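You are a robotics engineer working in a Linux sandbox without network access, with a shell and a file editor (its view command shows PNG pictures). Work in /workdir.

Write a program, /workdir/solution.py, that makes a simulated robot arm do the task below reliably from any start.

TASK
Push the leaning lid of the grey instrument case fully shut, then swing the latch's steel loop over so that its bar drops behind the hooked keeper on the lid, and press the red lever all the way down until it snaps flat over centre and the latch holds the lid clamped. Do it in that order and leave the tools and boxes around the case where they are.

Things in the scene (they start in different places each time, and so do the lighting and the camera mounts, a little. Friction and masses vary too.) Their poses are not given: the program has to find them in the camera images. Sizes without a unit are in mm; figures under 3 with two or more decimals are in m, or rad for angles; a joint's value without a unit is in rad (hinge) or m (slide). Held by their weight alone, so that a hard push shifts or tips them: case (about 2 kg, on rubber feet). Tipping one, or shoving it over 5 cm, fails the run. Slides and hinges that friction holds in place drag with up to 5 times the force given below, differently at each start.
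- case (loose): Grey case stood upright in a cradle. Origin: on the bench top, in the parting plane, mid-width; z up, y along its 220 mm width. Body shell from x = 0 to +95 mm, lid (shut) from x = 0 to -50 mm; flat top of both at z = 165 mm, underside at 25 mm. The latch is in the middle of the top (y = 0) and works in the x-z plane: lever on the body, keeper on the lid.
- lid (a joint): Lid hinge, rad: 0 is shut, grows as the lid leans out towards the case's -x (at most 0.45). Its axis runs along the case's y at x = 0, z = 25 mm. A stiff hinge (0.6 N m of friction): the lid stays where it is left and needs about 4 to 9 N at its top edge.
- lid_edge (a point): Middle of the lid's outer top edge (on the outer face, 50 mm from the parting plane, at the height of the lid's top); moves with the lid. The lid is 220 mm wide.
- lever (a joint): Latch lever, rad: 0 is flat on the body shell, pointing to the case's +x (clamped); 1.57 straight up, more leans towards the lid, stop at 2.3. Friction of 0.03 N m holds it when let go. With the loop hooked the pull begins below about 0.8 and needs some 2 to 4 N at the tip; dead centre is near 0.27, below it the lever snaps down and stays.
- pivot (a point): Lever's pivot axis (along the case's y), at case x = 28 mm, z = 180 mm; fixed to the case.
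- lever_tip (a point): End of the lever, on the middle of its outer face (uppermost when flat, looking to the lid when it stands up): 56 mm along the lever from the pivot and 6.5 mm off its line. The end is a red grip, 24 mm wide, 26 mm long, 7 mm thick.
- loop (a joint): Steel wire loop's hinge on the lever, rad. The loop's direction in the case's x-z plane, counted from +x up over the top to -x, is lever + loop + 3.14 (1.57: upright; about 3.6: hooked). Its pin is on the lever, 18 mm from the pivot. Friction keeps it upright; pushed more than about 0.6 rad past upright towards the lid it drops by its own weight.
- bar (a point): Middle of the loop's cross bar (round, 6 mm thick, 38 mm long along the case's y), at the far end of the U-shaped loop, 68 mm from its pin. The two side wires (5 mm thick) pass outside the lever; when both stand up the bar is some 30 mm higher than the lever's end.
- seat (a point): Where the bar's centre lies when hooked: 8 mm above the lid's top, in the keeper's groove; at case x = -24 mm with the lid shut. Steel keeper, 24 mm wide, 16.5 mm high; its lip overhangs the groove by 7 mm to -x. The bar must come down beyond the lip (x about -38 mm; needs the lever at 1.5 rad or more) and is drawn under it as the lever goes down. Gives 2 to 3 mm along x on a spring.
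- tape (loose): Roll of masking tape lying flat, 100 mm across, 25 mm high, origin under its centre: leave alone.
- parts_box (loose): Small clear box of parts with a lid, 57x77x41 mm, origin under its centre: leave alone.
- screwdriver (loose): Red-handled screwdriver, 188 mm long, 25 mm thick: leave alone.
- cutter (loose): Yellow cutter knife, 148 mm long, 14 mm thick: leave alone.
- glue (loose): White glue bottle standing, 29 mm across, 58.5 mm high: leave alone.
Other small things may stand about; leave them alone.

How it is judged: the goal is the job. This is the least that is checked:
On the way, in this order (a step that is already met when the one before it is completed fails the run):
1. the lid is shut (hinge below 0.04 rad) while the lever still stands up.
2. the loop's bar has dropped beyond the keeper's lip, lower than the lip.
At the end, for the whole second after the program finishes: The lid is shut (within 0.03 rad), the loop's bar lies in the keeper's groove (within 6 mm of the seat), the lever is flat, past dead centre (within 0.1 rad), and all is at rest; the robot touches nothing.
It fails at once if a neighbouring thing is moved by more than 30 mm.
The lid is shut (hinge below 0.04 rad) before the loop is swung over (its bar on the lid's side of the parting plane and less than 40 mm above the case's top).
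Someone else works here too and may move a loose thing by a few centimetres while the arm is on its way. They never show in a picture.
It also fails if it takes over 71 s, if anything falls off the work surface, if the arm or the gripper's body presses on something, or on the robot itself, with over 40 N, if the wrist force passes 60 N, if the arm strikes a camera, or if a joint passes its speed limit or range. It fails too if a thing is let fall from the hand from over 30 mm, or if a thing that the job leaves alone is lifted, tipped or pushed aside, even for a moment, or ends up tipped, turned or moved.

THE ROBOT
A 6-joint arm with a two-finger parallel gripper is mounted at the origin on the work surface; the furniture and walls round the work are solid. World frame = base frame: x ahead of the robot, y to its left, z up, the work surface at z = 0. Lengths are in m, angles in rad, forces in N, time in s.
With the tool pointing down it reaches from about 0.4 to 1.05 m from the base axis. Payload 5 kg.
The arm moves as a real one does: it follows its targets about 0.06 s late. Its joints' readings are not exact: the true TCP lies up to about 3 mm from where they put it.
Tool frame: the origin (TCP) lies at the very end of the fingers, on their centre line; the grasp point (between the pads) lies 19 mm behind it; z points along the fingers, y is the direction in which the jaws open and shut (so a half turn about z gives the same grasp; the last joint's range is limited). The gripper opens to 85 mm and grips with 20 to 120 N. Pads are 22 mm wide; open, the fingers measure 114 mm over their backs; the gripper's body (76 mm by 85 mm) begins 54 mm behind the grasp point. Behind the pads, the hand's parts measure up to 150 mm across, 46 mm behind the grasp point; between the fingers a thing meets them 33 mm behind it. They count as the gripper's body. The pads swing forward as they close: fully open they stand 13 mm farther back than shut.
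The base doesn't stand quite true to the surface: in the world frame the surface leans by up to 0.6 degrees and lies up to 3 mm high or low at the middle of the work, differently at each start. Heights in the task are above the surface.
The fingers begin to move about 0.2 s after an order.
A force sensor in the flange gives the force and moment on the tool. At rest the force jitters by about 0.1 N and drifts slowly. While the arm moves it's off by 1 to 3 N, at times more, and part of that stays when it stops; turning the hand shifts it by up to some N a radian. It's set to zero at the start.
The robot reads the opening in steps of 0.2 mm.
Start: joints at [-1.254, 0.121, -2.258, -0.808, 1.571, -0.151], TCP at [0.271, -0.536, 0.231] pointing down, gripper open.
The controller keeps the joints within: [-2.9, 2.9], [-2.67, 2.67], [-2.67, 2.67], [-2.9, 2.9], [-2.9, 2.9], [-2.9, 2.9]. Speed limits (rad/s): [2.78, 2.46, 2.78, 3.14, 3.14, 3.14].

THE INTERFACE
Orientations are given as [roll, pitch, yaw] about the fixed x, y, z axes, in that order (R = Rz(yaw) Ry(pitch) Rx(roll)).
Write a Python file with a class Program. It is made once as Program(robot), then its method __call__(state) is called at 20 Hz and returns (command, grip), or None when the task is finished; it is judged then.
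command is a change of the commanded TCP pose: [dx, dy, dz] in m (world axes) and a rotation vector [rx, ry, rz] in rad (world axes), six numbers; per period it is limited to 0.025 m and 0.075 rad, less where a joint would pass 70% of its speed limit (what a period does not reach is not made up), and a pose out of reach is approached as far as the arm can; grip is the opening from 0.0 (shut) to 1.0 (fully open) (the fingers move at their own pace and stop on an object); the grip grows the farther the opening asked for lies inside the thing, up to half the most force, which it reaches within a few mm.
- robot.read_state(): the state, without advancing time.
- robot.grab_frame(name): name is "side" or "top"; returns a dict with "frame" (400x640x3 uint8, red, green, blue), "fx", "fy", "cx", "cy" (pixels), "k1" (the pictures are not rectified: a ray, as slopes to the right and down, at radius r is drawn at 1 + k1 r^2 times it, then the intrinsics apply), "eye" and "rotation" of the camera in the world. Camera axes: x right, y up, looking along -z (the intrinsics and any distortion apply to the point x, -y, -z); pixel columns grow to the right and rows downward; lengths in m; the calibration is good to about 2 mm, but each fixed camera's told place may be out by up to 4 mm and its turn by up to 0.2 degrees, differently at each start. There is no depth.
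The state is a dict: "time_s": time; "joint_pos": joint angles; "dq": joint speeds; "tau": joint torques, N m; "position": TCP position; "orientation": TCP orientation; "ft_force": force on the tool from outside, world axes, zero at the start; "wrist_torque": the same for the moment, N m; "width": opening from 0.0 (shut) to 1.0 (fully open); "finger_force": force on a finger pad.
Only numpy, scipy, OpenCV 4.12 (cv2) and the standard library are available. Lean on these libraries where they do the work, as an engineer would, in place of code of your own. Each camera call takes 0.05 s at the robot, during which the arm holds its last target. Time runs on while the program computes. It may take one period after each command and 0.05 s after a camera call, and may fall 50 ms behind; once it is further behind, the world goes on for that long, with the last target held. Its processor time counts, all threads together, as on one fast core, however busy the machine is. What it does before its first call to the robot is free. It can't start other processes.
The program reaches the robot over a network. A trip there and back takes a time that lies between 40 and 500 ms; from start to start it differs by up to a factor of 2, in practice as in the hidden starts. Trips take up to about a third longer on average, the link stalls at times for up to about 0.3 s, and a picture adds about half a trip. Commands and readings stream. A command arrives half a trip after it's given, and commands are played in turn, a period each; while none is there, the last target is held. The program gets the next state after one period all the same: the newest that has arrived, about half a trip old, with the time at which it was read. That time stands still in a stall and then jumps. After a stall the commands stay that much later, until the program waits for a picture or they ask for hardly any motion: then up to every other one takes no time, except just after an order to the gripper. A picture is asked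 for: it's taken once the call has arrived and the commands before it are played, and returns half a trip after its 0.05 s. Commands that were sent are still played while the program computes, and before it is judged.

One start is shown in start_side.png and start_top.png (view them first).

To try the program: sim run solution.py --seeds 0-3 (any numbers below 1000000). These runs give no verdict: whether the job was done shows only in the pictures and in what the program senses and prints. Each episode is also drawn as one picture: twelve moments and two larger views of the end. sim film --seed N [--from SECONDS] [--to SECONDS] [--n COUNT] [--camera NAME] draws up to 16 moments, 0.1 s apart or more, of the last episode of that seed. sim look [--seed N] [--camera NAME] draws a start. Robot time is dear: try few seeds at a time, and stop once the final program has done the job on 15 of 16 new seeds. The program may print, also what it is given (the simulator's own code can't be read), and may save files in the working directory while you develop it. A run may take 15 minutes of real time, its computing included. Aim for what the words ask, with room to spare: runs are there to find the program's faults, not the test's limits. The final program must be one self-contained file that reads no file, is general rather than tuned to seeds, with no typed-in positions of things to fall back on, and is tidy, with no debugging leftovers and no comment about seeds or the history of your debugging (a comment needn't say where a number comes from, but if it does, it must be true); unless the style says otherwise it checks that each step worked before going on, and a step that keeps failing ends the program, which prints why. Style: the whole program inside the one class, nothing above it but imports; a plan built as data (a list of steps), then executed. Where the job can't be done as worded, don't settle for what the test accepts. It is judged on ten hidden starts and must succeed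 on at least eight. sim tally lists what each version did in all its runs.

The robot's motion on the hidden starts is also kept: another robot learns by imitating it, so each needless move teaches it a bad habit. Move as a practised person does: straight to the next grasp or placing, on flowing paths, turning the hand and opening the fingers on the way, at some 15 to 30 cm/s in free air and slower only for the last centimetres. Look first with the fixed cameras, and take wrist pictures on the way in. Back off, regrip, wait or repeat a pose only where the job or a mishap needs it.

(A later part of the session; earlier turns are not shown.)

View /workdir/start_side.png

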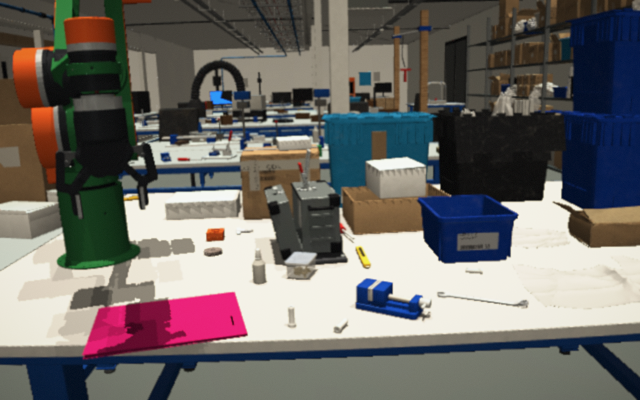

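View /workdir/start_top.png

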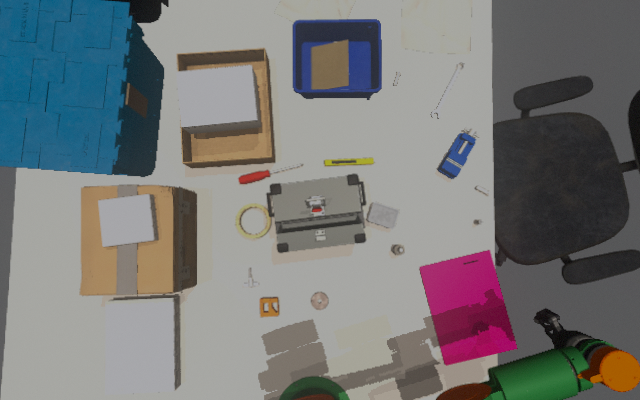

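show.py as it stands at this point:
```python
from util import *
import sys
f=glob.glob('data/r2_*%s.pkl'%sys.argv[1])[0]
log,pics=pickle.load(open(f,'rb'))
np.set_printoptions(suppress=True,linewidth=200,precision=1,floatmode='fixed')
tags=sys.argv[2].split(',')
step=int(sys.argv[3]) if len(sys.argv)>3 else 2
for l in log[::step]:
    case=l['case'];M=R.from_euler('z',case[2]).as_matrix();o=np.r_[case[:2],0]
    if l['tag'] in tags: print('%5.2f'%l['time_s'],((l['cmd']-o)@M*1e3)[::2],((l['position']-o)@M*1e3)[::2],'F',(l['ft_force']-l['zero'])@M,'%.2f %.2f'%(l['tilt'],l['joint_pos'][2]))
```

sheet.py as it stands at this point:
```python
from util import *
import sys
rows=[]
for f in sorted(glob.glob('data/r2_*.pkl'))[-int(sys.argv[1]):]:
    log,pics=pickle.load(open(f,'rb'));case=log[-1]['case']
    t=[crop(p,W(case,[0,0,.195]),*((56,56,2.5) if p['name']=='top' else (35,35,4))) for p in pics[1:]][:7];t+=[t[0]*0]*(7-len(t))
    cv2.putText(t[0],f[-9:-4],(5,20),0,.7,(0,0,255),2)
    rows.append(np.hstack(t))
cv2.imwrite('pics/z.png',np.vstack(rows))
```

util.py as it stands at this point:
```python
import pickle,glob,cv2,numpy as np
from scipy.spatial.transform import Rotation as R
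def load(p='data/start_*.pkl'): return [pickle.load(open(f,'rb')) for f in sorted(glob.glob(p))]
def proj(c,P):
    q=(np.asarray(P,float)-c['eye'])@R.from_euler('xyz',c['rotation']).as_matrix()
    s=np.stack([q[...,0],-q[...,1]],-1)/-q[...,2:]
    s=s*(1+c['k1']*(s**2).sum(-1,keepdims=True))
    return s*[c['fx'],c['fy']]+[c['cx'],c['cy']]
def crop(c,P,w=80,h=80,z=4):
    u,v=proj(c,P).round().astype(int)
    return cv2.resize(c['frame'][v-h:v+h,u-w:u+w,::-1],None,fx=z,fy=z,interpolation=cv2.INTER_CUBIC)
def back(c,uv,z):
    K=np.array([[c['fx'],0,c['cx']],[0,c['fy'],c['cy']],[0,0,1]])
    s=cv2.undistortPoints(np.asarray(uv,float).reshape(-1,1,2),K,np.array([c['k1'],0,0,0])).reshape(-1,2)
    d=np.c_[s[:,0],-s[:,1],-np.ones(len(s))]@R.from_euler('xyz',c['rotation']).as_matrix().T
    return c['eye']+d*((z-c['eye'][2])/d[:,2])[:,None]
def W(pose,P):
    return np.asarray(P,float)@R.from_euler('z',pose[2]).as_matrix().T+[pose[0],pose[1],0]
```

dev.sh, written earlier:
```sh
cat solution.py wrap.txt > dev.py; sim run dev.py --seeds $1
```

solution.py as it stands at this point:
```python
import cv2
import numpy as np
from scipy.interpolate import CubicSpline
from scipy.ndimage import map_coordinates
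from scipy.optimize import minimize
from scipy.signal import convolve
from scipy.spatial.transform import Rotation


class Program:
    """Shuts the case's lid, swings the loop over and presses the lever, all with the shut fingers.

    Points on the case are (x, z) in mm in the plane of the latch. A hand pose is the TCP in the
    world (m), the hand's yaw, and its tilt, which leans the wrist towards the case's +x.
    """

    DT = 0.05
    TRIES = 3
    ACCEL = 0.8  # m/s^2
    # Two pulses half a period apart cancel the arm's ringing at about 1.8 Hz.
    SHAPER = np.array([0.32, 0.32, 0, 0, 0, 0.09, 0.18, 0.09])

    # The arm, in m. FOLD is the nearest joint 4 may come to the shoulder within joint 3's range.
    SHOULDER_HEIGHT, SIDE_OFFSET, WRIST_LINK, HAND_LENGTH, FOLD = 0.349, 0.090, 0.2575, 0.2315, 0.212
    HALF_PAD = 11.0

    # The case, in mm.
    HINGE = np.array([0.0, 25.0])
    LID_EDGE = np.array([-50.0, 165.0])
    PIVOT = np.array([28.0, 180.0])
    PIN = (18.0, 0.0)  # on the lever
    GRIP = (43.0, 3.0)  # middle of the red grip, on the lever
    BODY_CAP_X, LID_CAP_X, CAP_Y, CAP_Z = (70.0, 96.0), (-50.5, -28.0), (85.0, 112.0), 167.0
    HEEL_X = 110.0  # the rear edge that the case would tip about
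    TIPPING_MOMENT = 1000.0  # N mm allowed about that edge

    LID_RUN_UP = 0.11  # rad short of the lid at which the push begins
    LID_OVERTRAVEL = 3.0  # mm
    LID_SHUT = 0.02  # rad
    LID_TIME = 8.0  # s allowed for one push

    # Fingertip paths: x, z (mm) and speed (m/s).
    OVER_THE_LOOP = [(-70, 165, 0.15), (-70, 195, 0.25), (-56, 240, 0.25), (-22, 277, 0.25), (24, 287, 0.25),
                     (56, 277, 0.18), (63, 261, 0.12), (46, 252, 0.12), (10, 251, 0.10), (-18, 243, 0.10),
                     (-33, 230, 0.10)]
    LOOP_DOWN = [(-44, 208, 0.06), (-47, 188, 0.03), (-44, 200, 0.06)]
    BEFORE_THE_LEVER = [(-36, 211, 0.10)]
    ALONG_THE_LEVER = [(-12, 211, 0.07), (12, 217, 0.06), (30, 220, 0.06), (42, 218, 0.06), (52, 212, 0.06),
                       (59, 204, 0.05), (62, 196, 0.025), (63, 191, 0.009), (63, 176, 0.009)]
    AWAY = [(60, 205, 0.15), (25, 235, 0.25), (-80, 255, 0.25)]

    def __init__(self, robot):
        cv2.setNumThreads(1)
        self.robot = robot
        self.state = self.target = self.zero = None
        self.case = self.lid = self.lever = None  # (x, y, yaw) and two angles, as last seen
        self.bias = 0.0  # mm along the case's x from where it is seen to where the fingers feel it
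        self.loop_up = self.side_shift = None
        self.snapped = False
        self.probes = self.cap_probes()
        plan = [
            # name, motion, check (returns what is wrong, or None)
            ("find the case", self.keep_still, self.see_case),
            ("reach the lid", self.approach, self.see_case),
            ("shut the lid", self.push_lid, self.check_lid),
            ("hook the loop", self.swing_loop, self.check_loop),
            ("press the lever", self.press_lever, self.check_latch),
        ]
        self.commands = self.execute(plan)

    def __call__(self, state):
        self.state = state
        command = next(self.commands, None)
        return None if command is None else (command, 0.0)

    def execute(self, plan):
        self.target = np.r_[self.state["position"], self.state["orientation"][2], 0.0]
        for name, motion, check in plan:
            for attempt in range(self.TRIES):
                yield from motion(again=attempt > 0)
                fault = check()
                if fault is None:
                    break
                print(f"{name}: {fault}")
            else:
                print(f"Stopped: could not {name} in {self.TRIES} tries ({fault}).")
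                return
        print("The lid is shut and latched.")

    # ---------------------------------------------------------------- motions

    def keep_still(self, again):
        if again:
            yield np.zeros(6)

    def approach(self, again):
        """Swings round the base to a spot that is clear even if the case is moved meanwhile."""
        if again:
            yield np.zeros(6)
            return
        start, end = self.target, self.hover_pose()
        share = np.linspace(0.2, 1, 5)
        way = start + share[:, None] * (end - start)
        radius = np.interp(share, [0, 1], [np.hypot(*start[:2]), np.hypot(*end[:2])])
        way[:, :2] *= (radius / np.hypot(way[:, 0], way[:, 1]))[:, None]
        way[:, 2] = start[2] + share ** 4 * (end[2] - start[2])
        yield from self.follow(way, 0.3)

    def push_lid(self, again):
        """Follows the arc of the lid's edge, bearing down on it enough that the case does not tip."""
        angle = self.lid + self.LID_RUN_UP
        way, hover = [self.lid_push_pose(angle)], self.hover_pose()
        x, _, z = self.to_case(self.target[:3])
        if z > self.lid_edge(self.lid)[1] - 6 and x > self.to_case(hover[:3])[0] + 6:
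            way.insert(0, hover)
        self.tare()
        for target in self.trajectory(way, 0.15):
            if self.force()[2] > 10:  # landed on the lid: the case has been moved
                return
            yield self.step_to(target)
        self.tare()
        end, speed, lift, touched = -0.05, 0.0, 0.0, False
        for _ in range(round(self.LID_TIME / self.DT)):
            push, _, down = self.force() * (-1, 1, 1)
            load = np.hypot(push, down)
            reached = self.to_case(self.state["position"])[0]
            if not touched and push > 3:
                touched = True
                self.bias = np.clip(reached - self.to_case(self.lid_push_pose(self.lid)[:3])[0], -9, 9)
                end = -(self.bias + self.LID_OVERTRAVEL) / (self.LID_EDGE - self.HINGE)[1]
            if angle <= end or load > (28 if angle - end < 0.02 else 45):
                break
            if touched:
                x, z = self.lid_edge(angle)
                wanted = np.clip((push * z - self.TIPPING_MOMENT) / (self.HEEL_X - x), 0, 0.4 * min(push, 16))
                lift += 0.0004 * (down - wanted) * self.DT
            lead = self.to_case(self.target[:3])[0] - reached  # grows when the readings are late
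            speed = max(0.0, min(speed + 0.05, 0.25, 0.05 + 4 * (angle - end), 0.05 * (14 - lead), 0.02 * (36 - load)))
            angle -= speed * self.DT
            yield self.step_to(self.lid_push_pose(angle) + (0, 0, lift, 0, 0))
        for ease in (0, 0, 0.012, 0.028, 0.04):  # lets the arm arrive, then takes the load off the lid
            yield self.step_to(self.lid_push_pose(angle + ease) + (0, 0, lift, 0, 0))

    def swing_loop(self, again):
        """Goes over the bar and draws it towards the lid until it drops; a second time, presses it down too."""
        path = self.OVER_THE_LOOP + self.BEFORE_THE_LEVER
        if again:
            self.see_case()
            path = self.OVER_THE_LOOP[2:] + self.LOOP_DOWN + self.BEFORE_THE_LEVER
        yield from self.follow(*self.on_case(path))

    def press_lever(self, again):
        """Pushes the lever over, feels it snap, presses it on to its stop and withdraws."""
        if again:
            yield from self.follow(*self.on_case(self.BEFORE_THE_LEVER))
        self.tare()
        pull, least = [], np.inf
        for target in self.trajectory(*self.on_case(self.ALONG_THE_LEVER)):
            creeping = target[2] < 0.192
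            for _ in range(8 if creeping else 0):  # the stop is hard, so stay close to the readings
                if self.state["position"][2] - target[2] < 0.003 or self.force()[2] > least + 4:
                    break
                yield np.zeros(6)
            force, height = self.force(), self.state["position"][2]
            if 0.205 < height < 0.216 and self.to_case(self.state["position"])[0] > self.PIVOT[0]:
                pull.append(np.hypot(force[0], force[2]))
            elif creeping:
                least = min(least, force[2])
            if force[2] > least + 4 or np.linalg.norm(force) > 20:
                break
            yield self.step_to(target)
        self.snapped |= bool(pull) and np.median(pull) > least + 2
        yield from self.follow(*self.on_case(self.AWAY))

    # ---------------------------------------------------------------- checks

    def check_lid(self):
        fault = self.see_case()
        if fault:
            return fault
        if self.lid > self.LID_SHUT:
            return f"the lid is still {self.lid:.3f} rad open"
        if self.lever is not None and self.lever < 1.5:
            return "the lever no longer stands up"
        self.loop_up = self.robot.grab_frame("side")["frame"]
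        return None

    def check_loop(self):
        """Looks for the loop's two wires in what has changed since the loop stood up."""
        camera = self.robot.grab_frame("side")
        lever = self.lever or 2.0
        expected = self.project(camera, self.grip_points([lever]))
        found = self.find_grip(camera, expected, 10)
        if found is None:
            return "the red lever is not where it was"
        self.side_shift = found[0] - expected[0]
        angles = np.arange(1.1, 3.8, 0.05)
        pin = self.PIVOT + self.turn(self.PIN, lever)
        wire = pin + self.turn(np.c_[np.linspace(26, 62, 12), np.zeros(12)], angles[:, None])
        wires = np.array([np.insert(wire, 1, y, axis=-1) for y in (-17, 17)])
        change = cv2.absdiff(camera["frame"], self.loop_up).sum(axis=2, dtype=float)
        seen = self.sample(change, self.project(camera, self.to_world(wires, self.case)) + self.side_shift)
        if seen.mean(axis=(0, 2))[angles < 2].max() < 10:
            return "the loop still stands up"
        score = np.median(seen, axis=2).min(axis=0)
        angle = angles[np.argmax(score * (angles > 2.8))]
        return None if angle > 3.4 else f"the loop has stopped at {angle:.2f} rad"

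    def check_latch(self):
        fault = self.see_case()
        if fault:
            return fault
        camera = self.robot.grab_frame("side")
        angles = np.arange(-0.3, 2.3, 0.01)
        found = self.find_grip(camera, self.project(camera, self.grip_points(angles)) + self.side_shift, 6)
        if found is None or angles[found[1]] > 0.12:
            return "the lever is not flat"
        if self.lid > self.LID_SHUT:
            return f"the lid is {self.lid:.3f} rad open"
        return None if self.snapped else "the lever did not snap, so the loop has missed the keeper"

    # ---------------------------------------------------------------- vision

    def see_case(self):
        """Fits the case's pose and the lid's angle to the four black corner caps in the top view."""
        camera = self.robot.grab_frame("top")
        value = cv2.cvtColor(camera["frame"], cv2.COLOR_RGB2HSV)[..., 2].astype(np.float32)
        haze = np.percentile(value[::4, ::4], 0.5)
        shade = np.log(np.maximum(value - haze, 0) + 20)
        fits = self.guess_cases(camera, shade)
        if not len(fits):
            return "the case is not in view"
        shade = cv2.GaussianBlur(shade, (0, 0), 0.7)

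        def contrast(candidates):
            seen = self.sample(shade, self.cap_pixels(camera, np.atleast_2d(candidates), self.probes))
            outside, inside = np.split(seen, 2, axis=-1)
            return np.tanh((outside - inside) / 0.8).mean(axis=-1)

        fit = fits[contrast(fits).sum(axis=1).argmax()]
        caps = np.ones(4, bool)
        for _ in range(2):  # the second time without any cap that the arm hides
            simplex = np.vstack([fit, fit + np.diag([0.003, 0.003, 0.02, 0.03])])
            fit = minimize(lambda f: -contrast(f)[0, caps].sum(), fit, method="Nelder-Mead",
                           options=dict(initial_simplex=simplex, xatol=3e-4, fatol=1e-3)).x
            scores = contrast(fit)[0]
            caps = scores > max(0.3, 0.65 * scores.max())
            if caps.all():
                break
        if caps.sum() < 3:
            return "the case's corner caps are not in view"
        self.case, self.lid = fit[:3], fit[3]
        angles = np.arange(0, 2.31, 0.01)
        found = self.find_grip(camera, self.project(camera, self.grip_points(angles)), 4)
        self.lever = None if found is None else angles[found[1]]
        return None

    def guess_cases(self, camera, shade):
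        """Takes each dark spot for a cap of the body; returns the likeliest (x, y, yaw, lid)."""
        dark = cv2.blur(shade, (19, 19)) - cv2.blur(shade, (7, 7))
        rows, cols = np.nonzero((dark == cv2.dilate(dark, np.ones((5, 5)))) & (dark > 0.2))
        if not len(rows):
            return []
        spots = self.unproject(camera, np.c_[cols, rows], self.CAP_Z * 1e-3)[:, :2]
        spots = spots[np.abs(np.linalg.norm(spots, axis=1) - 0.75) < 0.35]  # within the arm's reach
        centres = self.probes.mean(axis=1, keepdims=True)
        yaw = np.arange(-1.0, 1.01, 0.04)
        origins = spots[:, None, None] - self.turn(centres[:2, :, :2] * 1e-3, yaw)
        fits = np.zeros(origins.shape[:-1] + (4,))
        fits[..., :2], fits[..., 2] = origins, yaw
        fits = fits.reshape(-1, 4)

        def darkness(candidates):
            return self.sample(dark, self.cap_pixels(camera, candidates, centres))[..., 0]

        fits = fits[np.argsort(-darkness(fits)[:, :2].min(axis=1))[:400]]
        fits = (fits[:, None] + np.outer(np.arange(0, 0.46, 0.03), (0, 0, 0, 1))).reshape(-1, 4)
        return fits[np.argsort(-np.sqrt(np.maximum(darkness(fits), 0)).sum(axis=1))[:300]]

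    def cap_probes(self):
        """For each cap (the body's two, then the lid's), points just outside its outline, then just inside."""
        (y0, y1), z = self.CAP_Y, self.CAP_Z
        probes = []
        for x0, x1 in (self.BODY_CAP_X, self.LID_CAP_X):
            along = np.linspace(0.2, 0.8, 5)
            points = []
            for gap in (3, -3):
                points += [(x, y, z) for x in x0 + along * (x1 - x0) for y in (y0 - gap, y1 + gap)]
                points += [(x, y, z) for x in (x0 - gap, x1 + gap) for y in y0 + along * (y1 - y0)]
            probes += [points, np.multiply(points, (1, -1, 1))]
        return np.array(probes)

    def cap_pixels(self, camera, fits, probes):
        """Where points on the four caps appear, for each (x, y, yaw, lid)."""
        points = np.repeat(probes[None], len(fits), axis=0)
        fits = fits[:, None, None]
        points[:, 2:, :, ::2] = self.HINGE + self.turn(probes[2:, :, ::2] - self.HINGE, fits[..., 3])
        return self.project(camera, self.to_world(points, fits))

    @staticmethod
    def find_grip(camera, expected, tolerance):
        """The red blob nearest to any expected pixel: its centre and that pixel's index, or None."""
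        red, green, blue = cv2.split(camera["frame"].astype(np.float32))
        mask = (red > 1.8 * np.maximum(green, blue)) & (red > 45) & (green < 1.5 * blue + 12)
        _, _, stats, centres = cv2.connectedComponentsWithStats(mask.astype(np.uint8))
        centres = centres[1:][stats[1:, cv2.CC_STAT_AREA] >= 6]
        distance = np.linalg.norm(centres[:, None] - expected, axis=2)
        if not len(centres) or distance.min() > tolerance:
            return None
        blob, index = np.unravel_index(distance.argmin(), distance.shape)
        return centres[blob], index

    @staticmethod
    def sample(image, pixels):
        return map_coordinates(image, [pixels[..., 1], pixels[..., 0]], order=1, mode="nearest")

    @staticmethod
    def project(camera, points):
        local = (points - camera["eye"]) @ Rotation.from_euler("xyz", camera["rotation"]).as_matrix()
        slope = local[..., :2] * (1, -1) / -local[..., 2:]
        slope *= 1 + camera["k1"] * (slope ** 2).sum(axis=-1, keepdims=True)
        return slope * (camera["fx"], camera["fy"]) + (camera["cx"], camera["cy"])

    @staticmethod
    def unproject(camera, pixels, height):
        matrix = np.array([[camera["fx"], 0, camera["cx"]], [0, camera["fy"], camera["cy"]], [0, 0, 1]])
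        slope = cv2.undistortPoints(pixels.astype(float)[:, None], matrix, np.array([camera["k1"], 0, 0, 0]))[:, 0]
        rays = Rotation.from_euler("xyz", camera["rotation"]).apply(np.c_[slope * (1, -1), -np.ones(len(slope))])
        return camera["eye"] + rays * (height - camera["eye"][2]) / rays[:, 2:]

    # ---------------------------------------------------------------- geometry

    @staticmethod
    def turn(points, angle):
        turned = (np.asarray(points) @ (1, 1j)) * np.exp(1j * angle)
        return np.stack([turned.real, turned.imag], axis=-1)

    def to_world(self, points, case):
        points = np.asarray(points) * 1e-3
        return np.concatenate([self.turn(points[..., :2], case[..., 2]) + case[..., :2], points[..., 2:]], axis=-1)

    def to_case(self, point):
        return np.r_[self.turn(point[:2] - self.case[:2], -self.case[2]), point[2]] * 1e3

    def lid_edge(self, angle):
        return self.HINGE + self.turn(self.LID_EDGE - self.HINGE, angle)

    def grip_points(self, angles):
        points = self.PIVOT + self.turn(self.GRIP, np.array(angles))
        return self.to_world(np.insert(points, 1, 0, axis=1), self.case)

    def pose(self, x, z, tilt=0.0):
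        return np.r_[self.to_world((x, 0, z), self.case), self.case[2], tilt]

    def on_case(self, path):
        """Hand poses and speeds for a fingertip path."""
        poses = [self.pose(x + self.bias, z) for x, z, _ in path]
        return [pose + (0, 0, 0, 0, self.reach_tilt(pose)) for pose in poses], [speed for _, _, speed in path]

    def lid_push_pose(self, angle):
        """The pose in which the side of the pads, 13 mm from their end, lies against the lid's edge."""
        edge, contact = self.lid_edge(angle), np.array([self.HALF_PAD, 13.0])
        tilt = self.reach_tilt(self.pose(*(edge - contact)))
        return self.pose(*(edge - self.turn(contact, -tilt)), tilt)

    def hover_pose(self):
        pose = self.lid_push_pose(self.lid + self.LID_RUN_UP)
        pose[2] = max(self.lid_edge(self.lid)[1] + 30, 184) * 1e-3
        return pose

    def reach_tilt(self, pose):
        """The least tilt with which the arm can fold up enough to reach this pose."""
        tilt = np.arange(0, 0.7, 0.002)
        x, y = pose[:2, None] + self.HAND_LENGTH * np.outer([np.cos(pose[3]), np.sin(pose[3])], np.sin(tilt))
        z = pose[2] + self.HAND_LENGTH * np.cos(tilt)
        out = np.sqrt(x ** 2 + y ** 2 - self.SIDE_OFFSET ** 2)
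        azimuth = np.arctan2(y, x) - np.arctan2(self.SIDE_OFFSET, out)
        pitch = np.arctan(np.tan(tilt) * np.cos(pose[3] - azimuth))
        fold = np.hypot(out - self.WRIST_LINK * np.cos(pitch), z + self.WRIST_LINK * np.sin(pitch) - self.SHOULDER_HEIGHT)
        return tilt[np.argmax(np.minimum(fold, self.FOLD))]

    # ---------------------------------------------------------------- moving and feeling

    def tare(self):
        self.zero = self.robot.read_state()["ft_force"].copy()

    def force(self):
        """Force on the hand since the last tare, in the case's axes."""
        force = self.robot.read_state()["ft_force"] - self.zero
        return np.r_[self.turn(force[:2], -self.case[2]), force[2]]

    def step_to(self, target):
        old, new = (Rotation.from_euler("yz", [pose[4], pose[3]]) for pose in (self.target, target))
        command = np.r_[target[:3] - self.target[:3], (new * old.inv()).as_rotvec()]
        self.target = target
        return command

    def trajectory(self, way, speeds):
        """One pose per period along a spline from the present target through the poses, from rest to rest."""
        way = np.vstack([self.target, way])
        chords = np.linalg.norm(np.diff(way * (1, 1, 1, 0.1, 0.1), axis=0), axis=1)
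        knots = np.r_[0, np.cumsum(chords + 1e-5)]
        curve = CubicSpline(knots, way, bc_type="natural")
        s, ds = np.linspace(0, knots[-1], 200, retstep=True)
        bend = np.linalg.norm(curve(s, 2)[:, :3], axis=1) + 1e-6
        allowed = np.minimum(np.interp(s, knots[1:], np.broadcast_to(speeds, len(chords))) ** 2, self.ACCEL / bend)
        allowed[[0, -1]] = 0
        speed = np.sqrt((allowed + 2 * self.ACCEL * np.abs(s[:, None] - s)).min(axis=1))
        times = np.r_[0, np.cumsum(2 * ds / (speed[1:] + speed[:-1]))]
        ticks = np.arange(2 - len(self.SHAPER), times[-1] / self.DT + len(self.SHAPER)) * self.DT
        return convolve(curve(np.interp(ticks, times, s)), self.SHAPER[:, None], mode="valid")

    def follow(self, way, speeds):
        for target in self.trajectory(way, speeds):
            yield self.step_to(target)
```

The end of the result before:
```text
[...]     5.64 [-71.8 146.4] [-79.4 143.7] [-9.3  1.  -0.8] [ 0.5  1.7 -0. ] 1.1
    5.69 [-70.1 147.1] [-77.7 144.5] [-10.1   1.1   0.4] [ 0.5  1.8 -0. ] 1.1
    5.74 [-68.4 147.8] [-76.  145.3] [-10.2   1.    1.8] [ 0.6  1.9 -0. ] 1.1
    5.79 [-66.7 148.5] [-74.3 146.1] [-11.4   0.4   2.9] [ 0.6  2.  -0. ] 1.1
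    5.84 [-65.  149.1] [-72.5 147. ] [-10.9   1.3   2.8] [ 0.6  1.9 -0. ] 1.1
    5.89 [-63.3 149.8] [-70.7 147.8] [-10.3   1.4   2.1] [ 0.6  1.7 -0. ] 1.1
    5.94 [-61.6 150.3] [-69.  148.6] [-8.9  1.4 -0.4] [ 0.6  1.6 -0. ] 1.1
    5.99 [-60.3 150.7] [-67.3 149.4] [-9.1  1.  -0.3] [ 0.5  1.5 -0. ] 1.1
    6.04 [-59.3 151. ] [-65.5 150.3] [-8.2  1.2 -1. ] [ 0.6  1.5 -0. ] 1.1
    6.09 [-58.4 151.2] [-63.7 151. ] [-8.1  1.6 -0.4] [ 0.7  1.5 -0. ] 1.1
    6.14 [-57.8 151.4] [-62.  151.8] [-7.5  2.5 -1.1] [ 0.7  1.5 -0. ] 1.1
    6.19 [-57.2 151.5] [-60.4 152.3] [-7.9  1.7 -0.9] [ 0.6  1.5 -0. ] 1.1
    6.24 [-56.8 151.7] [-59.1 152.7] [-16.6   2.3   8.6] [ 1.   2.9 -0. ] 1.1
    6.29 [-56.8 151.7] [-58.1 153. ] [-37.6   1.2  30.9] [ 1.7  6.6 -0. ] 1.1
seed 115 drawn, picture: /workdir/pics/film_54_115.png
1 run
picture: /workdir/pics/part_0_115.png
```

```bash
cd /workdir; python3 - <<'E'
s=open('solution.py').read()
a=s.index("    def push_lid");b=s.index("    def swing_loop")
s=s[:a]+'''    def push_lid(self, again):
        """Goes down in front of the lid, by way of the spot above if the case has been moved, and pushes."""
        start = self.lid + self.LID_RUN_UP
        way, hover = [self.lid_push_pose(start)], self.hover_pose()
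        x, _, z = self.to_case(self.target[:3])
        if z > self.lid_edge(self.lid)[1] - 6 and x > self.to_case(hover[:3])[0] + 6:
            way.insert(0, hover)
        self.tare()
        for target in self.trajectory(way, 0.15):
            if self.force()[2] > 10:  # landed on the lid
                return
            yield self.step_to(target)
        yield from self.ride_lid_edge(start)

    def ride_lid_edge(self, angle):
        """Follows the arc of the lid's edge to its stop, bearing down enough that the case does not tip."""
        self.tare()
        self.bias, speed, lift, torques = 0.0, 0.0, 0.0, []
        arm = (self.LID_EDGE - self.HINGE)[1]
        open_x, shut_x = (self.to_case(self.lid_push_pose(a)[:3])[0] for a in (self.lid, 0.0))
        for _ in range(round(self.LID_TIME / self.DT)):
            push, _, down = self.force() * (-1, 1, 1)
            load = np.hypot(push, down)
            reached = self.to_case(self.state["position"])[0]
            if not torques and push > 3:
                self.bias = np.clip(reached - open_x, -9, 9)
            if torques or push > 3:
                x, z = self.lid_edge(angle)
                torques.append(push * (z - self.HINGE[1]) + down * x)
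                if reached > shut_x + self.bias - 2.5 and (torques[-1] > np.median(torques) + 300 or load > 24):
                    break
                wanted = np.clip((push * z - self.TIPPING_MOMENT) / (self.HEEL_X - x), 0, 0.4 * min(push, 16))
                lift += 0.0004 * (down - wanted) * self.DT
            left = angle * arm + (self.bias if torques else 9)  # mm to the stop
            if left < -self.LID_OVERTRAVEL or load > 42:
                break
            # The stop is hard: creep up to it, and never get far ahead of the readings.
            lead = self.to_case(self.target[:3])[0] - reached
            allowed = max(5 * (left - 1), min(6, 6 * (3.5 - lead)))  # mm/s
            speed = max(0.0, min(speed + 7, 35, allowed, 7 * (14 - lead), 3 * (34 - load)))
            angle -= speed / arm * self.DT
            yield self.step_to(self.lid_push_pose(angle) + (0, 0, lift, 0, 0))
        for ease in (0.012, 0.026, 0.035):  # takes the load off the lid
            yield self.step_to(self.lid_push_pose(angle + ease) + (0, 0, lift, 0, 0))

'''+s[b:]
s=s.replace("LID_OVERTRAVEL = 3.0  # mm","LID_OVERTRAVEL = 4.0  # mm past the expected stop, in case the case slides")
open('solution.py','w').write(s)
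E
bash dev.sh 115,1,3,6 | grep -v drawn | tee out.txt;  for i in $(grep -o '[0-9]\{5\}.pkl' out.txt | cut -c1-5); do echo $i; python3 show.py $i push_lid 1|tail -n 20;python3 show.py $i swing_loop 1|head -n 3; done
```

```text
seed 115: ran (17.12 s, 0.1 s of it while the program computed)
  peaks (forces smoothed over 0.04 s; joint_speed as a share of its limit): {'wrist_N': 32.2, 'joint_speed': 0.28}
  printed:
      see [ 0.5839 -0.065  -0.2183] lid 0.332 lever 2.23
      approach t=2.9 Fmax=0 q3=-2.591 bias=0.0
      see [ 0.5838 -0.0649 -0.2177] lid 0.331 lever 2.22
      push_lid t=6.8 Fmax=30 q3=-2.625 bias=1.1
      see [ 0.5837 -0.0647 -0.2182] lid 0.004 lever 2.23
      swing_loop t=10.2 Fmax=33 q3=-2.506 bias=1.1
      press_lever t=15.4 Fmax=29 q3=-2.447 bias=1.1
      see [ 0.5838 -0.0648 -0.2182] lid 0.006 lever 0.06
    The lid is shut and latched.
    data/r2_1799214563441346842.pkl
seed 1: ran (17.5 s, 0.06 s of it while the program computed)
  peaks (forces smoothed over 0.04 s; joint_speed as a share of its limit): {'wrist_N': 32.34, 'joint_speed': 0.28}
  printed:
      see [0.5723 0.0552 0.4025] lid 0.338 lever 2.01
      approach t=3.0 Fmax=0 q3=-2.589 bias=0.0
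      see [0.5724 0.0552 0.4025] lid 0.337 lever 2.01
      push_lid t=7.4 Fmax=18 q3=-2.625 bias=-0.6
      see [0.5757 0.0567 0.4029] lid 0.009 lever 2.01
      swing_loop t=10.6 Fmax=12 q3=-2.523 bias=-0.6
      press_lever t=15.8 Fmax=33 q3=-2.463 bias=-0.6
      see [0.5758 0.0565 0.4037] lid 0.002 lever 0.05
    The lid is shut and latched.
    data/r2_1799214564810578772.pkl
seed 3: ran (16.75 s, 0.1 s of it while the program computed)
  peaks (forces smoothed over 0.04 s; joint_speed as a share of its limit): {'wrist_N': 26.25, 'joint_speed': 0.3}
  printed:
      see [ 0.54   -0.0882  0.0753] lid 0.320 lever 1.99
      approach t=2.6 Fmax=0 q3=-2.576 bias=0.0
      see [ 0.54   -0.0882  0.0752] lid 0.320 lever 1.98
      push_lid t=6.8 Fmax=25 q3=-2.627 bias=-0.3
      see [ 0.5429 -0.0876  0.0755] lid -0.003 lever 1.98
      swing_loop t=10.1 Fmax=6 q3=-2.597 bias=-0.3
      press_lever t=15.1 Fmax=28 q3=-2.531 bias=-0.3
      see [ 0.543  -0.0876  0.0761] lid -0.003 lever 0.06
    The lid is shut and latched.
    data/r2_1799214564295655043.pkl
seed 6: ran (16.45 s, 0.1 s of it while the program computed)
  peaks (forces smoothed over 0.04 s; joint_speed as a share of its limit): {'wrist_N': 43.79, 'joint_speed': 0.3}
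  printed:
      see [0.5507 0.0577 0.3365] lid 0.217 lever 1.79
      approach t=3.0 Fmax=0 q3=-2.587 bias=0.0
      see [0.5507 0.0577 0.3361] lid 0.218 lever 1.79
      push_lid t=6.6 Fmax=42 q3=-2.626 bias=-1.2
      see [0.5508 0.0574 0.3354] lid 0.008 lever 1.79
      swing_loop t=9.9 Fmax=46 q3=-2.590 bias=-1.2
      press_lever t=14.7 Fmax=32 q3=-2.524 bias=-1.2
      see [0.5508 0.0574 0.3356] lid 0.007 lever 0.07
    The lid is shut and latched.
    data/r2_1799214563416458304.pkl
4 run
46842
 5.79 [-66.7 148.5] [-74.3 146.1] F [-11.4   0.4   2.9] 0.00 -2.53
 5.84 [-65.3 149.0] [-72.5 147.0] F [-10.9   1.3   2.8] 0.00 -2.53
 5.89 [-64.2 149.4] [-70.7 147.8] F [-10.3   1.4   2.1] 0.00 -2.52
 5.94 [-63.3 149.7] [-69.0 148.6] F [-8.9  1.4 -0.4] 0.00 -2.52
 5.99 [-62.7 149.8] [-67.3 149.4] F [-9.0  1.0 -0.4] 0.00 -2.51
 6.04 [-62.3 149.9] [-65.6 150.3] F [-8.1  1.3 -1.1] 0.00 -2.51
 6.09 [-61.9 150.0] [-64.1 151.0] F [-7.8  1.8 -0.4] 0.00 -2.50
 6.14 [-61.6 150.1] [-62.9 151.5] F [-7.3  2.1 -0.9] 0.00 -2.50
 6.19 [-61.3 150.1] [-62.2 151.7] F [-7.6  1.7 -1.0] 0.00 -2.50
 6.24 [-61.0 150.2] [-61.8 151.7] F [-7.7  2.1 -0.7] 0.00 -2.50
 6.29 [-60.7 150.3] [-61.7 151.6] F [-7.8  1.4 -0.9] 0.00 -2.50
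 6.34 [-60.4 150.4] [-61.4 151.6] F [-9.9  1.7  4.8] 0.00 -2.50
 6.39 [-60.1 150.5] [-61.1 151.7] F [-9.3  1.8  3.8] 0.00 -2.50
 6.44 [-59.8 150.6] [-60.8 151.8] F [-9.9  1.7  4.0] 0.00 -2.50
 6.49 [-59.5 150.7] [-60.5 151.9] F [-9.9  1.4  4.4] 0.00 -2.49
 6.54 [-59.2 150.8] [-60.2 152.0] F [-9.8  1.7  4.7] 0.00 -2.49
 6.59 [-58.9 151.0] [-59.9 152.1] F [-9.3  2.1  4.7] 0.00 -2.49
 6.64 [-60.6 150.4] [-59.7 152.2] F [-15.6   0.9   7.4] 0.00 -2.49
 6.69 [-62.5 149.7] [-59.5 152.2] F [-21.2   1.0  12.3] 0.00 -2.49
 6.74 [-63.8 149.2] [-59.3 152.3] F [-25.3   0.8  16.6] 0.00 -2.49
 6.79 [-63.8 149.6] [-58.9 152.5] F [-27.3   0.7  19.3] 0.00 -2.49
 7.30 [-64.3 150.8] [-62.9 150.5] F [0.4 0.0 0.3] 0.00 -2.50
 7.35 [-65.1 153.1] [-62.9 150.6] F [ 0.2 -0.1 -0.2] 0.00 -2.50
78772
 6.37 [-62.3 150.5] [-64.5 149.6] F [-11.5   0.8   3.6] 0.00 -2.53
 6.42 [-62.0 150.6] [-64.3 149.7] F [-11.2   1.1   3.9] 0.00 -2.53
 6.47 [-61.7 150.7] [-64.0 149.8] F [-10.8   1.3   3.3] 0.00 -2.53
 6.52 [-61.4 150.7] [-63.7 149.9] F [-10.7   1.0   2.6] 0.00 -2.52
 6.57 [-61.1 150.8] [-63.4 150.0] F [-9.5  1.3  1.5] 0.00 -2.52
 6.62 [-60.8 150.9] [-63.1 150.2] F [-9.3  0.9  0.6] 0.00 -2.52
 6.67 [-60.5 150.9] [-62.8 150.3] F [-9.0  0.8  0.1] 0.00 -2.52
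 6.72 [-60.2 150.9] [-62.5 150.5] F [-8.8  0.5 -1.1] 0.00 -2.52
 6.77 [-59.9 151.0] [-62.2 150.6] F [-8.5  0.6 -0.9] 0.00 -2.52
 6.82 [-59.6 151.0] [-61.9 150.8] F [-8.3  1.2 -1.4] 0.00 -2.52
 6.87 [-59.3 151.0] [-61.5 150.9] F [-8.1  1.4 -1.2] 0.00 -2.52
 6.92 [-59.0 151.1] [-61.2 151.0] F [-8.6  1.5 -1.3] 0.00 -2.52
 6.97 [-58.7 151.1] [-60.9 151.0] F [-9.3  1.6  2.5] 0.00 -2.52
 7.02 [-58.4 151.3] [-60.5 151.1] F [-10.2   2.6   5.0] 0.00 -2.52
 7.07 [-58.1 151.4] [-60.1 151.2] F [-10.9   3.1   6.1] 0.00 -2.52
 7.12 [-57.8 151.5] [-59.8 151.3] F [-11.9   3.6   7.4] 0.00 -2.52
 7.17 [-57.5 151.7] [-59.5 151.4] F [-11.7   2.9   7.0] 0.00 -2.51
 7.22 [-59.2 151.2] [-59.1 151.6] F [-11.6   3.4   7.7] 0.00 -2.51
 7.27 [-61.2 150.5] [-58.8 151.7] F [-11.5   2.7   6.8] 0.00 -2.51
 7.32 [-62.4 150.0] [-58.6 151.8] F [-11.6   2.4   6.9] 0.00 -2.51
 7.37 [-66.2 150.5] [-62.1 151.8] F [-10.7   3.0   5.6] 0.00 -2.51
 7.78 [-66.6 151.7] [-66.5 150.1] F [0.8 0.2 0.5] 0.00 -2.52
 7.83 [-67.4 154.0] [-66.5 150.1] F [0.8 0.4 0.7] 0.00 -2.52
55043
 5.82 [-62.0 151.1] [-64.0 150.9] F [-6.9 -2.0 -2.7] 0.00 -2.60
 5.87 [-61.7 151.1] [-63.8 151.0] F [-7.2 -1.7 -2.9] 0.00 -2.60
 5.92 [-61.4 151.1] [-63.5 151.0] F [-7.7 -1.6 -3.2] 0.00 -2.60
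 5.96 [-61.1 151.1] [-63.3 151.0] F [-7.5 -1.8 -3.0] 0.00 -2.60
 6.02 [-60.8 151.2] [-62.9 151.1] F [-8.8 -1.1 -0.2] 0.00 -2.60
 6.07 [-60.5 151.3] [-62.5 151.2] F [-10.1  -0.0   2.6] 0.00 -2.60
 6.12 [-60.2 151.4] [-62.1 151.3] F [-10.8   0.7   5.0] 0.00 -2.59
 6.17 [-59.9 151.5] [-61.7 151.4] F [-11.4   1.3   7.0] 0.00 -2.59
 6.22 [-59.6 151.7] [-61.3 151.6] F [-12.4   1.1   8.3] 0.00 -2.59
 6.27 [-59.3 151.9] [-61.0 151.7] F [-11.9   1.4   8.2] 0.00 -2.59
 6.32 [-59.0 152.0] [-60.7 151.8] F [-11.9   1.2   8.2] 0.00 -2.59
 6.37 [-58.7 152.2] [-60.4 151.9] F [-11.8   0.6   7.7] 0.00 -2.59
 6.42 [-58.4 152.4] [-60.2 152.0] F [-11.7   0.6   8.1] 0.00 -2.59
 6.47 [-58.1 152.6] [-59.9 152.1] F [-11.8   0.7   8.6] 0.00 -2.59
 6.52 [-57.8 152.7] [-59.6 152.2] F [-12.3   0.4   8.8] 0.00 -2.59
 6.57 [-57.5 152.9] [-59.3 152.3] F [-11.5   0.6   8.1] 0.00 -2.59
 6.62 [-57.2 153.1] [-59.0 152.4] F [-11.6   0.2   8.9] 0.00 -2.59
 6.67 [-58.8 152.6] [-58.8 152.5] F [-11.5  -0.0   9.2] 0.00 -2.59
 6.72 [-60.8 151.9] [-58.5 152.6] F [-11.7  -0.1   8.0] 0.00 -2.59
 6.77 [-62.1 151.5] [-58.2 152.7] F [-10.6   0.1   7.3] 0.00 -2.58
 6.82 [-65.2 151.9] [-61.2 152.8] F [-5.5 -0.2  1.2] 0.00 -2.58
 7.20 [-65.7 153.1] [-65.5 151.5] F [ 0.8 -0.2  0.2] 0.00 -2.60
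 7.25 [-66.7 155.3] [-65.5 151.5] F [ 1.3 -0.4  0.0] 0.00 -2.60
58304
 5.60 [-64.8 150.0] [-70.2 147.0] F [-9.0 -1.8 -3.1] 0.00 -2.60
 5.65 [-64.4 150.1] [-68.7 147.8] F [-8.3 -1.0 -3.0] 0.00 -2.59
 5.70 [-64.1 150.1] [-67.4 148.5] F [-8.5  0.7 -2.9] 0.00 -2.59
 5.75 [-63.8 150.1] [-66.5 148.9] F [-8.8  1.0 -3.0] 0.00 -2.59
 5.80 [-63.5 150.1] [-65.9 149.3] F [-9.0  0.2 -3.4] 0.00 -2.59
 5.85 [-63.2 150.0] [-65.5 149.4] F [-8.9 -0.5 -3.2] 0.00 -2.59
 5.90 [-62.9 150.0] [-65.3 149.4] F [-8.5 -0.4 -3.6] 0.00 -2.59
 5.95 [-62.6 150.0] [-65.1 149.3] F [-8.3 -0.4 -3.7] 0.00 -2.59
 6.00 [-62.3 150.0] [-64.9 149.3] F [-8.5 -0.7 -3.6] 0.00 -2.59
 6.05 [-62.0 150.0] [-64.6 149.2] F [-8.6 -0.5 -3.2] 0.00 -2.58
 6.10 [-61.7 150.0] [-64.4 149.1] F [-8.5 -0.4 -3.3] 0.00 -2.58
 6.15 [-61.4 150.1] [-64.0 149.2] F [-11.1   0.9   3.6] 0.00 -2.58
 6.20 [-61.1 150.2] [-63.6 149.3] F [-11.8   1.7   5.8] 0.00 -2.58
 6.25 [-60.8 150.4] [-63.2 149.4] F [-12.1   2.5   7.0] 0.00 -2.58
 6.30 [-60.5 150.5] [-62.8 149.5] F [-12.7   3.0   7.8] 0.00 -2.58
 6.35 [-60.2 150.7] [-62.4 149.7] F [-13.2   2.8   9.5] 0.00 -2.58
 6.40 [-59.9 150.9] [-62.1 149.8] F [-14.1   2.7   9.6] 0.00 -2.58
 6.45 [-61.6 150.3] [-61.9 149.8] F [-22.6   2.0  13.2] 0.00 -2.58
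 6.50 [-63.5 149.6] [-61.8 149.8] F [-29.9   1.4  19.6] 0.00 -2.58
 6.55 [-64.8 149.1] [-61.7 149.7] F [-34.6   2.9  24.0] 0.00 -2.58
 6.60 [-64.9 149.5] [-61.6 149.7] F [-36.8   4.1  26.7] 0.00 -2.58
 7.05 [-65.5 150.7] [-64.9 149.0] F [ 0.1  0.5 -0.6] 0.00 -2.59
 7.10 [-66.5 152.9] [-64.9 149.1] F [-0.3  0.3 -0.4] 0.00 -2.59
```

```bash
cd /workdir; sed -i 's/min(6, 6 \* (3.5 - lead))/min(4, 4 * (3.6 - lead))/; s/for ease in (0.012, 0.026, 0.035)/for ease in (0.022, 0.035)/; s/LID_OVERTRAVEL = 4.0/LID_OVERTRAVEL = 3.5/' solution.py
mk(){ cat solution.py wrap.txt > $1; echo "B2=Program" >> $1; cat >> $1; }
# A: first two looks are wrong, as if the case were moved after the second look (towards the robot and sideways); first swing misses sideways
mk fa.py <<'E'
class Program(B2):
    n=0
    def see_case(s):
        r=super().see_case(); s.n+=1
        if s.n<=2: s.case=s.case+(0.035,0.015,0.05)
        return r
    def on_case(s,path):
        w,v=super().on_case(path)
        if len(path)==12 and not hasattr(s,'m'):
            s.m=1; w=[p+(0,0,.03*(3<i<10),0,0) for i,p in enumerate(w)]
        return w,v
E
# B: as if the case were moved away after the second look
mk fb.py <<'E'
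class Program(B2):
    n=0
    def see_case(s):
        r=super().see_case(); s.n+=1
        if s.n<=2: s.case=s.case+(-0.035,-0.02,0)
        return r
E
# C: lid left open, so the loop cannot catch; does the last check notice?
mk fc.py <<'E'
class Program(B2):
    LID_OVERTRAVEL=-22; LID_SHUT=1; TRIES=1
    def ride_lid_edge(s,a):
        yield np.zeros(6)
    def check_loop(s):
        print('loop check:',super().check_loop())
E
sim run fa.py --seeds 6 | grep -v drawn; sim run fb.py --seeds 5| grep -v drawn; sim run fc.py --seeds 7| grep -v drawn; python3 sheet.py 3
```

View /workdir/pics/z.png

```text
seed 6: stopped at 3.85 s: the force at the wrist passed 60 N (3.85 s, 0.1 s of it while the program computed)
  peaks (forces smoothed over 0.04 s; joint_speed as a share of its limit): {'wrist_N': 60.68, 'joint_speed': 0.19}
  printed:
      see [0.5507 0.0577 0.3365] lid 0.217 lever 1.79
      approach t=3.1 Fmax=0 q3=-2.565 bias=0.0
      see [0.5507 0.0577 0.3362] lid 0.218 lever 1.79
1 run
seed 5: ran (22.74 s, 0.05 s of it while the program computed)
  peaks (forces smoothed over 0.04 s; joint_speed as a share of its limit): {'wrist_N': 33.27, 'joint_speed': 0.32}
  printed:
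      see [0.5358 0.0034 0.0009] lid 0.330 lever 1.87
      approach t=2.8 Fmax=0 q3=-2.556 bias=0.0
      see [0.5357 0.0034 0.0007] lid 0.331 lever 1.87
      push_lid t=7.7 Fmax=3 q3=-2.629 bias=0.0
      see [0.5358 0.0035 0.0011] lid 0.330 lever 1.87
    shut the lid: the lid is still 0.330 rad open
      push_lid t=12.7 Fmax=35 q3=-2.629 bias=-0.4
      see [ 0.5361  0.0034 -0.    ] lid -0.007 lever 1.88
      swing_loop t=16.0 Fmax=20 q3=-2.625 bias=-0.4
      press_lever t=21.0 Fmax=29 q3=-2.565 bias=-0.4
      see [ 5.361e-01  3.400e-03 -5.000e-04] lid -0.007 lever 0.03
    The lid is shut and latched.
    data/r2_1799214619930759957.pkl
1 run
seed 7: stopped at 6.47 s: the force at the wrist passed 60 N (6.47 s, 0.05 s of it while the program computed)
  peaks (forces smoothed over 0.04 s; joint_speed as a share of its limit): {'wrist_N': 60.21, 'joint_speed': 0.26}
  printed:
      see [ 0.5746 -0.0364 -0.4381] lid 0.218 lever 1.88
      approach t=3.0 Fmax=0 q3=-2.590 bias=0.0
      see [ 0.5746 -0.0364 -0.4381] lid 0.218 lever 1.88
      push_lid t=4.1 Fmax=2 q3=-2.616 bias=0.0
      see [ 0.5746 -0.0364 -0.4381] lid 0.218 lever 1.88
1 run
```

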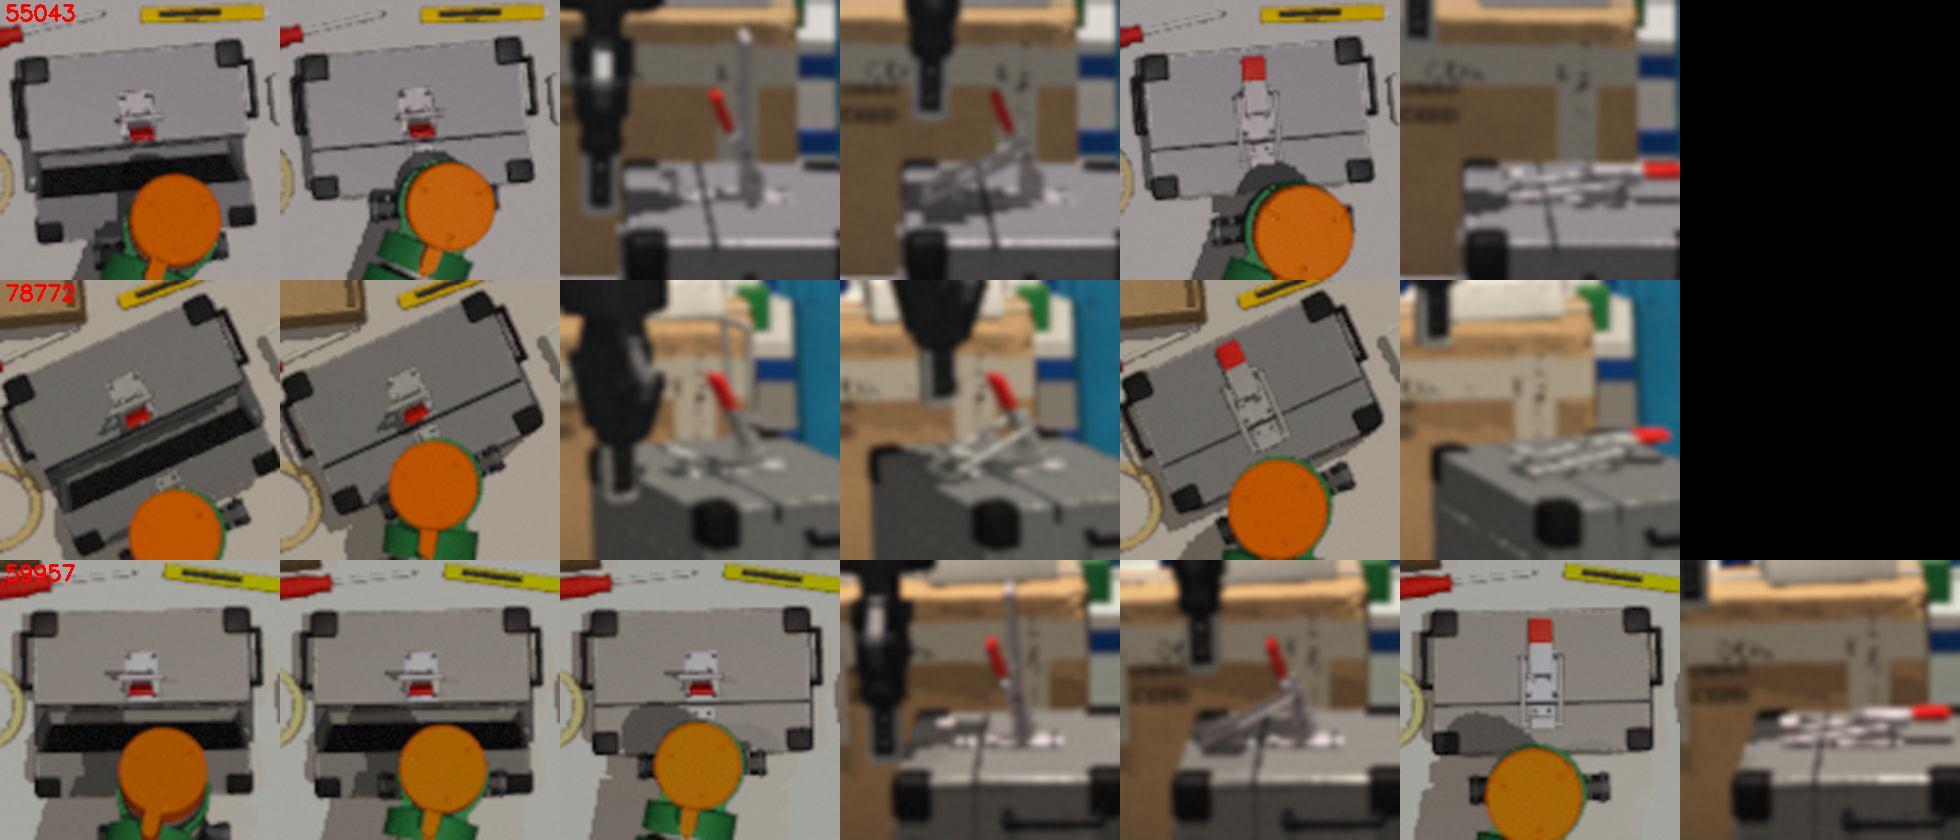

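```bash
cd /workdir; sim film --seed 7 --from 4.5 --to 6.45 --n 12 --camera side; python3 - <<'E'
from util import *
for f in sorted(glob.glob('data/r2_*.pkl')):
    log,pics=pickle.load(open(f,'rb'));t=[p for p in pics if p['name']=='top'];case=log[5]['case']
    o=[]
    for p in (t[1],t[-1]):
        a,b=[cv2.GaussianBlur(x['frame'].astype('f4'),(0,0),1) for x in (t[0],p)]
        m=((b-a).max(2)>22).astype('u1');m[260:]=0   # things uncovered: got brighter
        n,l,s,c=cv2.connectedComponentsWithStats(m)
        q=[((back(p,c[i],.02)[0,:2]-case[:2])@R.from_euler('z',case[2]).as_matrix()[:2,:2]*1e3,s[i,4]) for i in range(1,n) if s[i,4]>40]
        o.append([(*map(int,x),int(k)) for x,k in q if (abs(x[1])>135 or x[0]>130)])
    print(f[-9:-4],o)
E
```

```text
picture: /workdir/pics/part_1_7.png
47618 [[], []]
03767 [[], []]
74925 [[], []]
50153 [[], []]
76316 [[], []]
55920 [[], []]
31836 [[], []]
25283 [[], []]
32895 [[], []]
15722 [[], []]
77148 [[], []]
89357 [[], []]
02624 [[], []]
54782 [[], []]
62858 [[], []]
35753 [[], []]
18870 [[], []]
69574 [[], []]
27988 [[], []]
58304 [[], []]
46842 [[], []]
55043 [[], []]
78772 [[], []]
59957 [[], []]
```

View /workdir/pics/part_1_7.png

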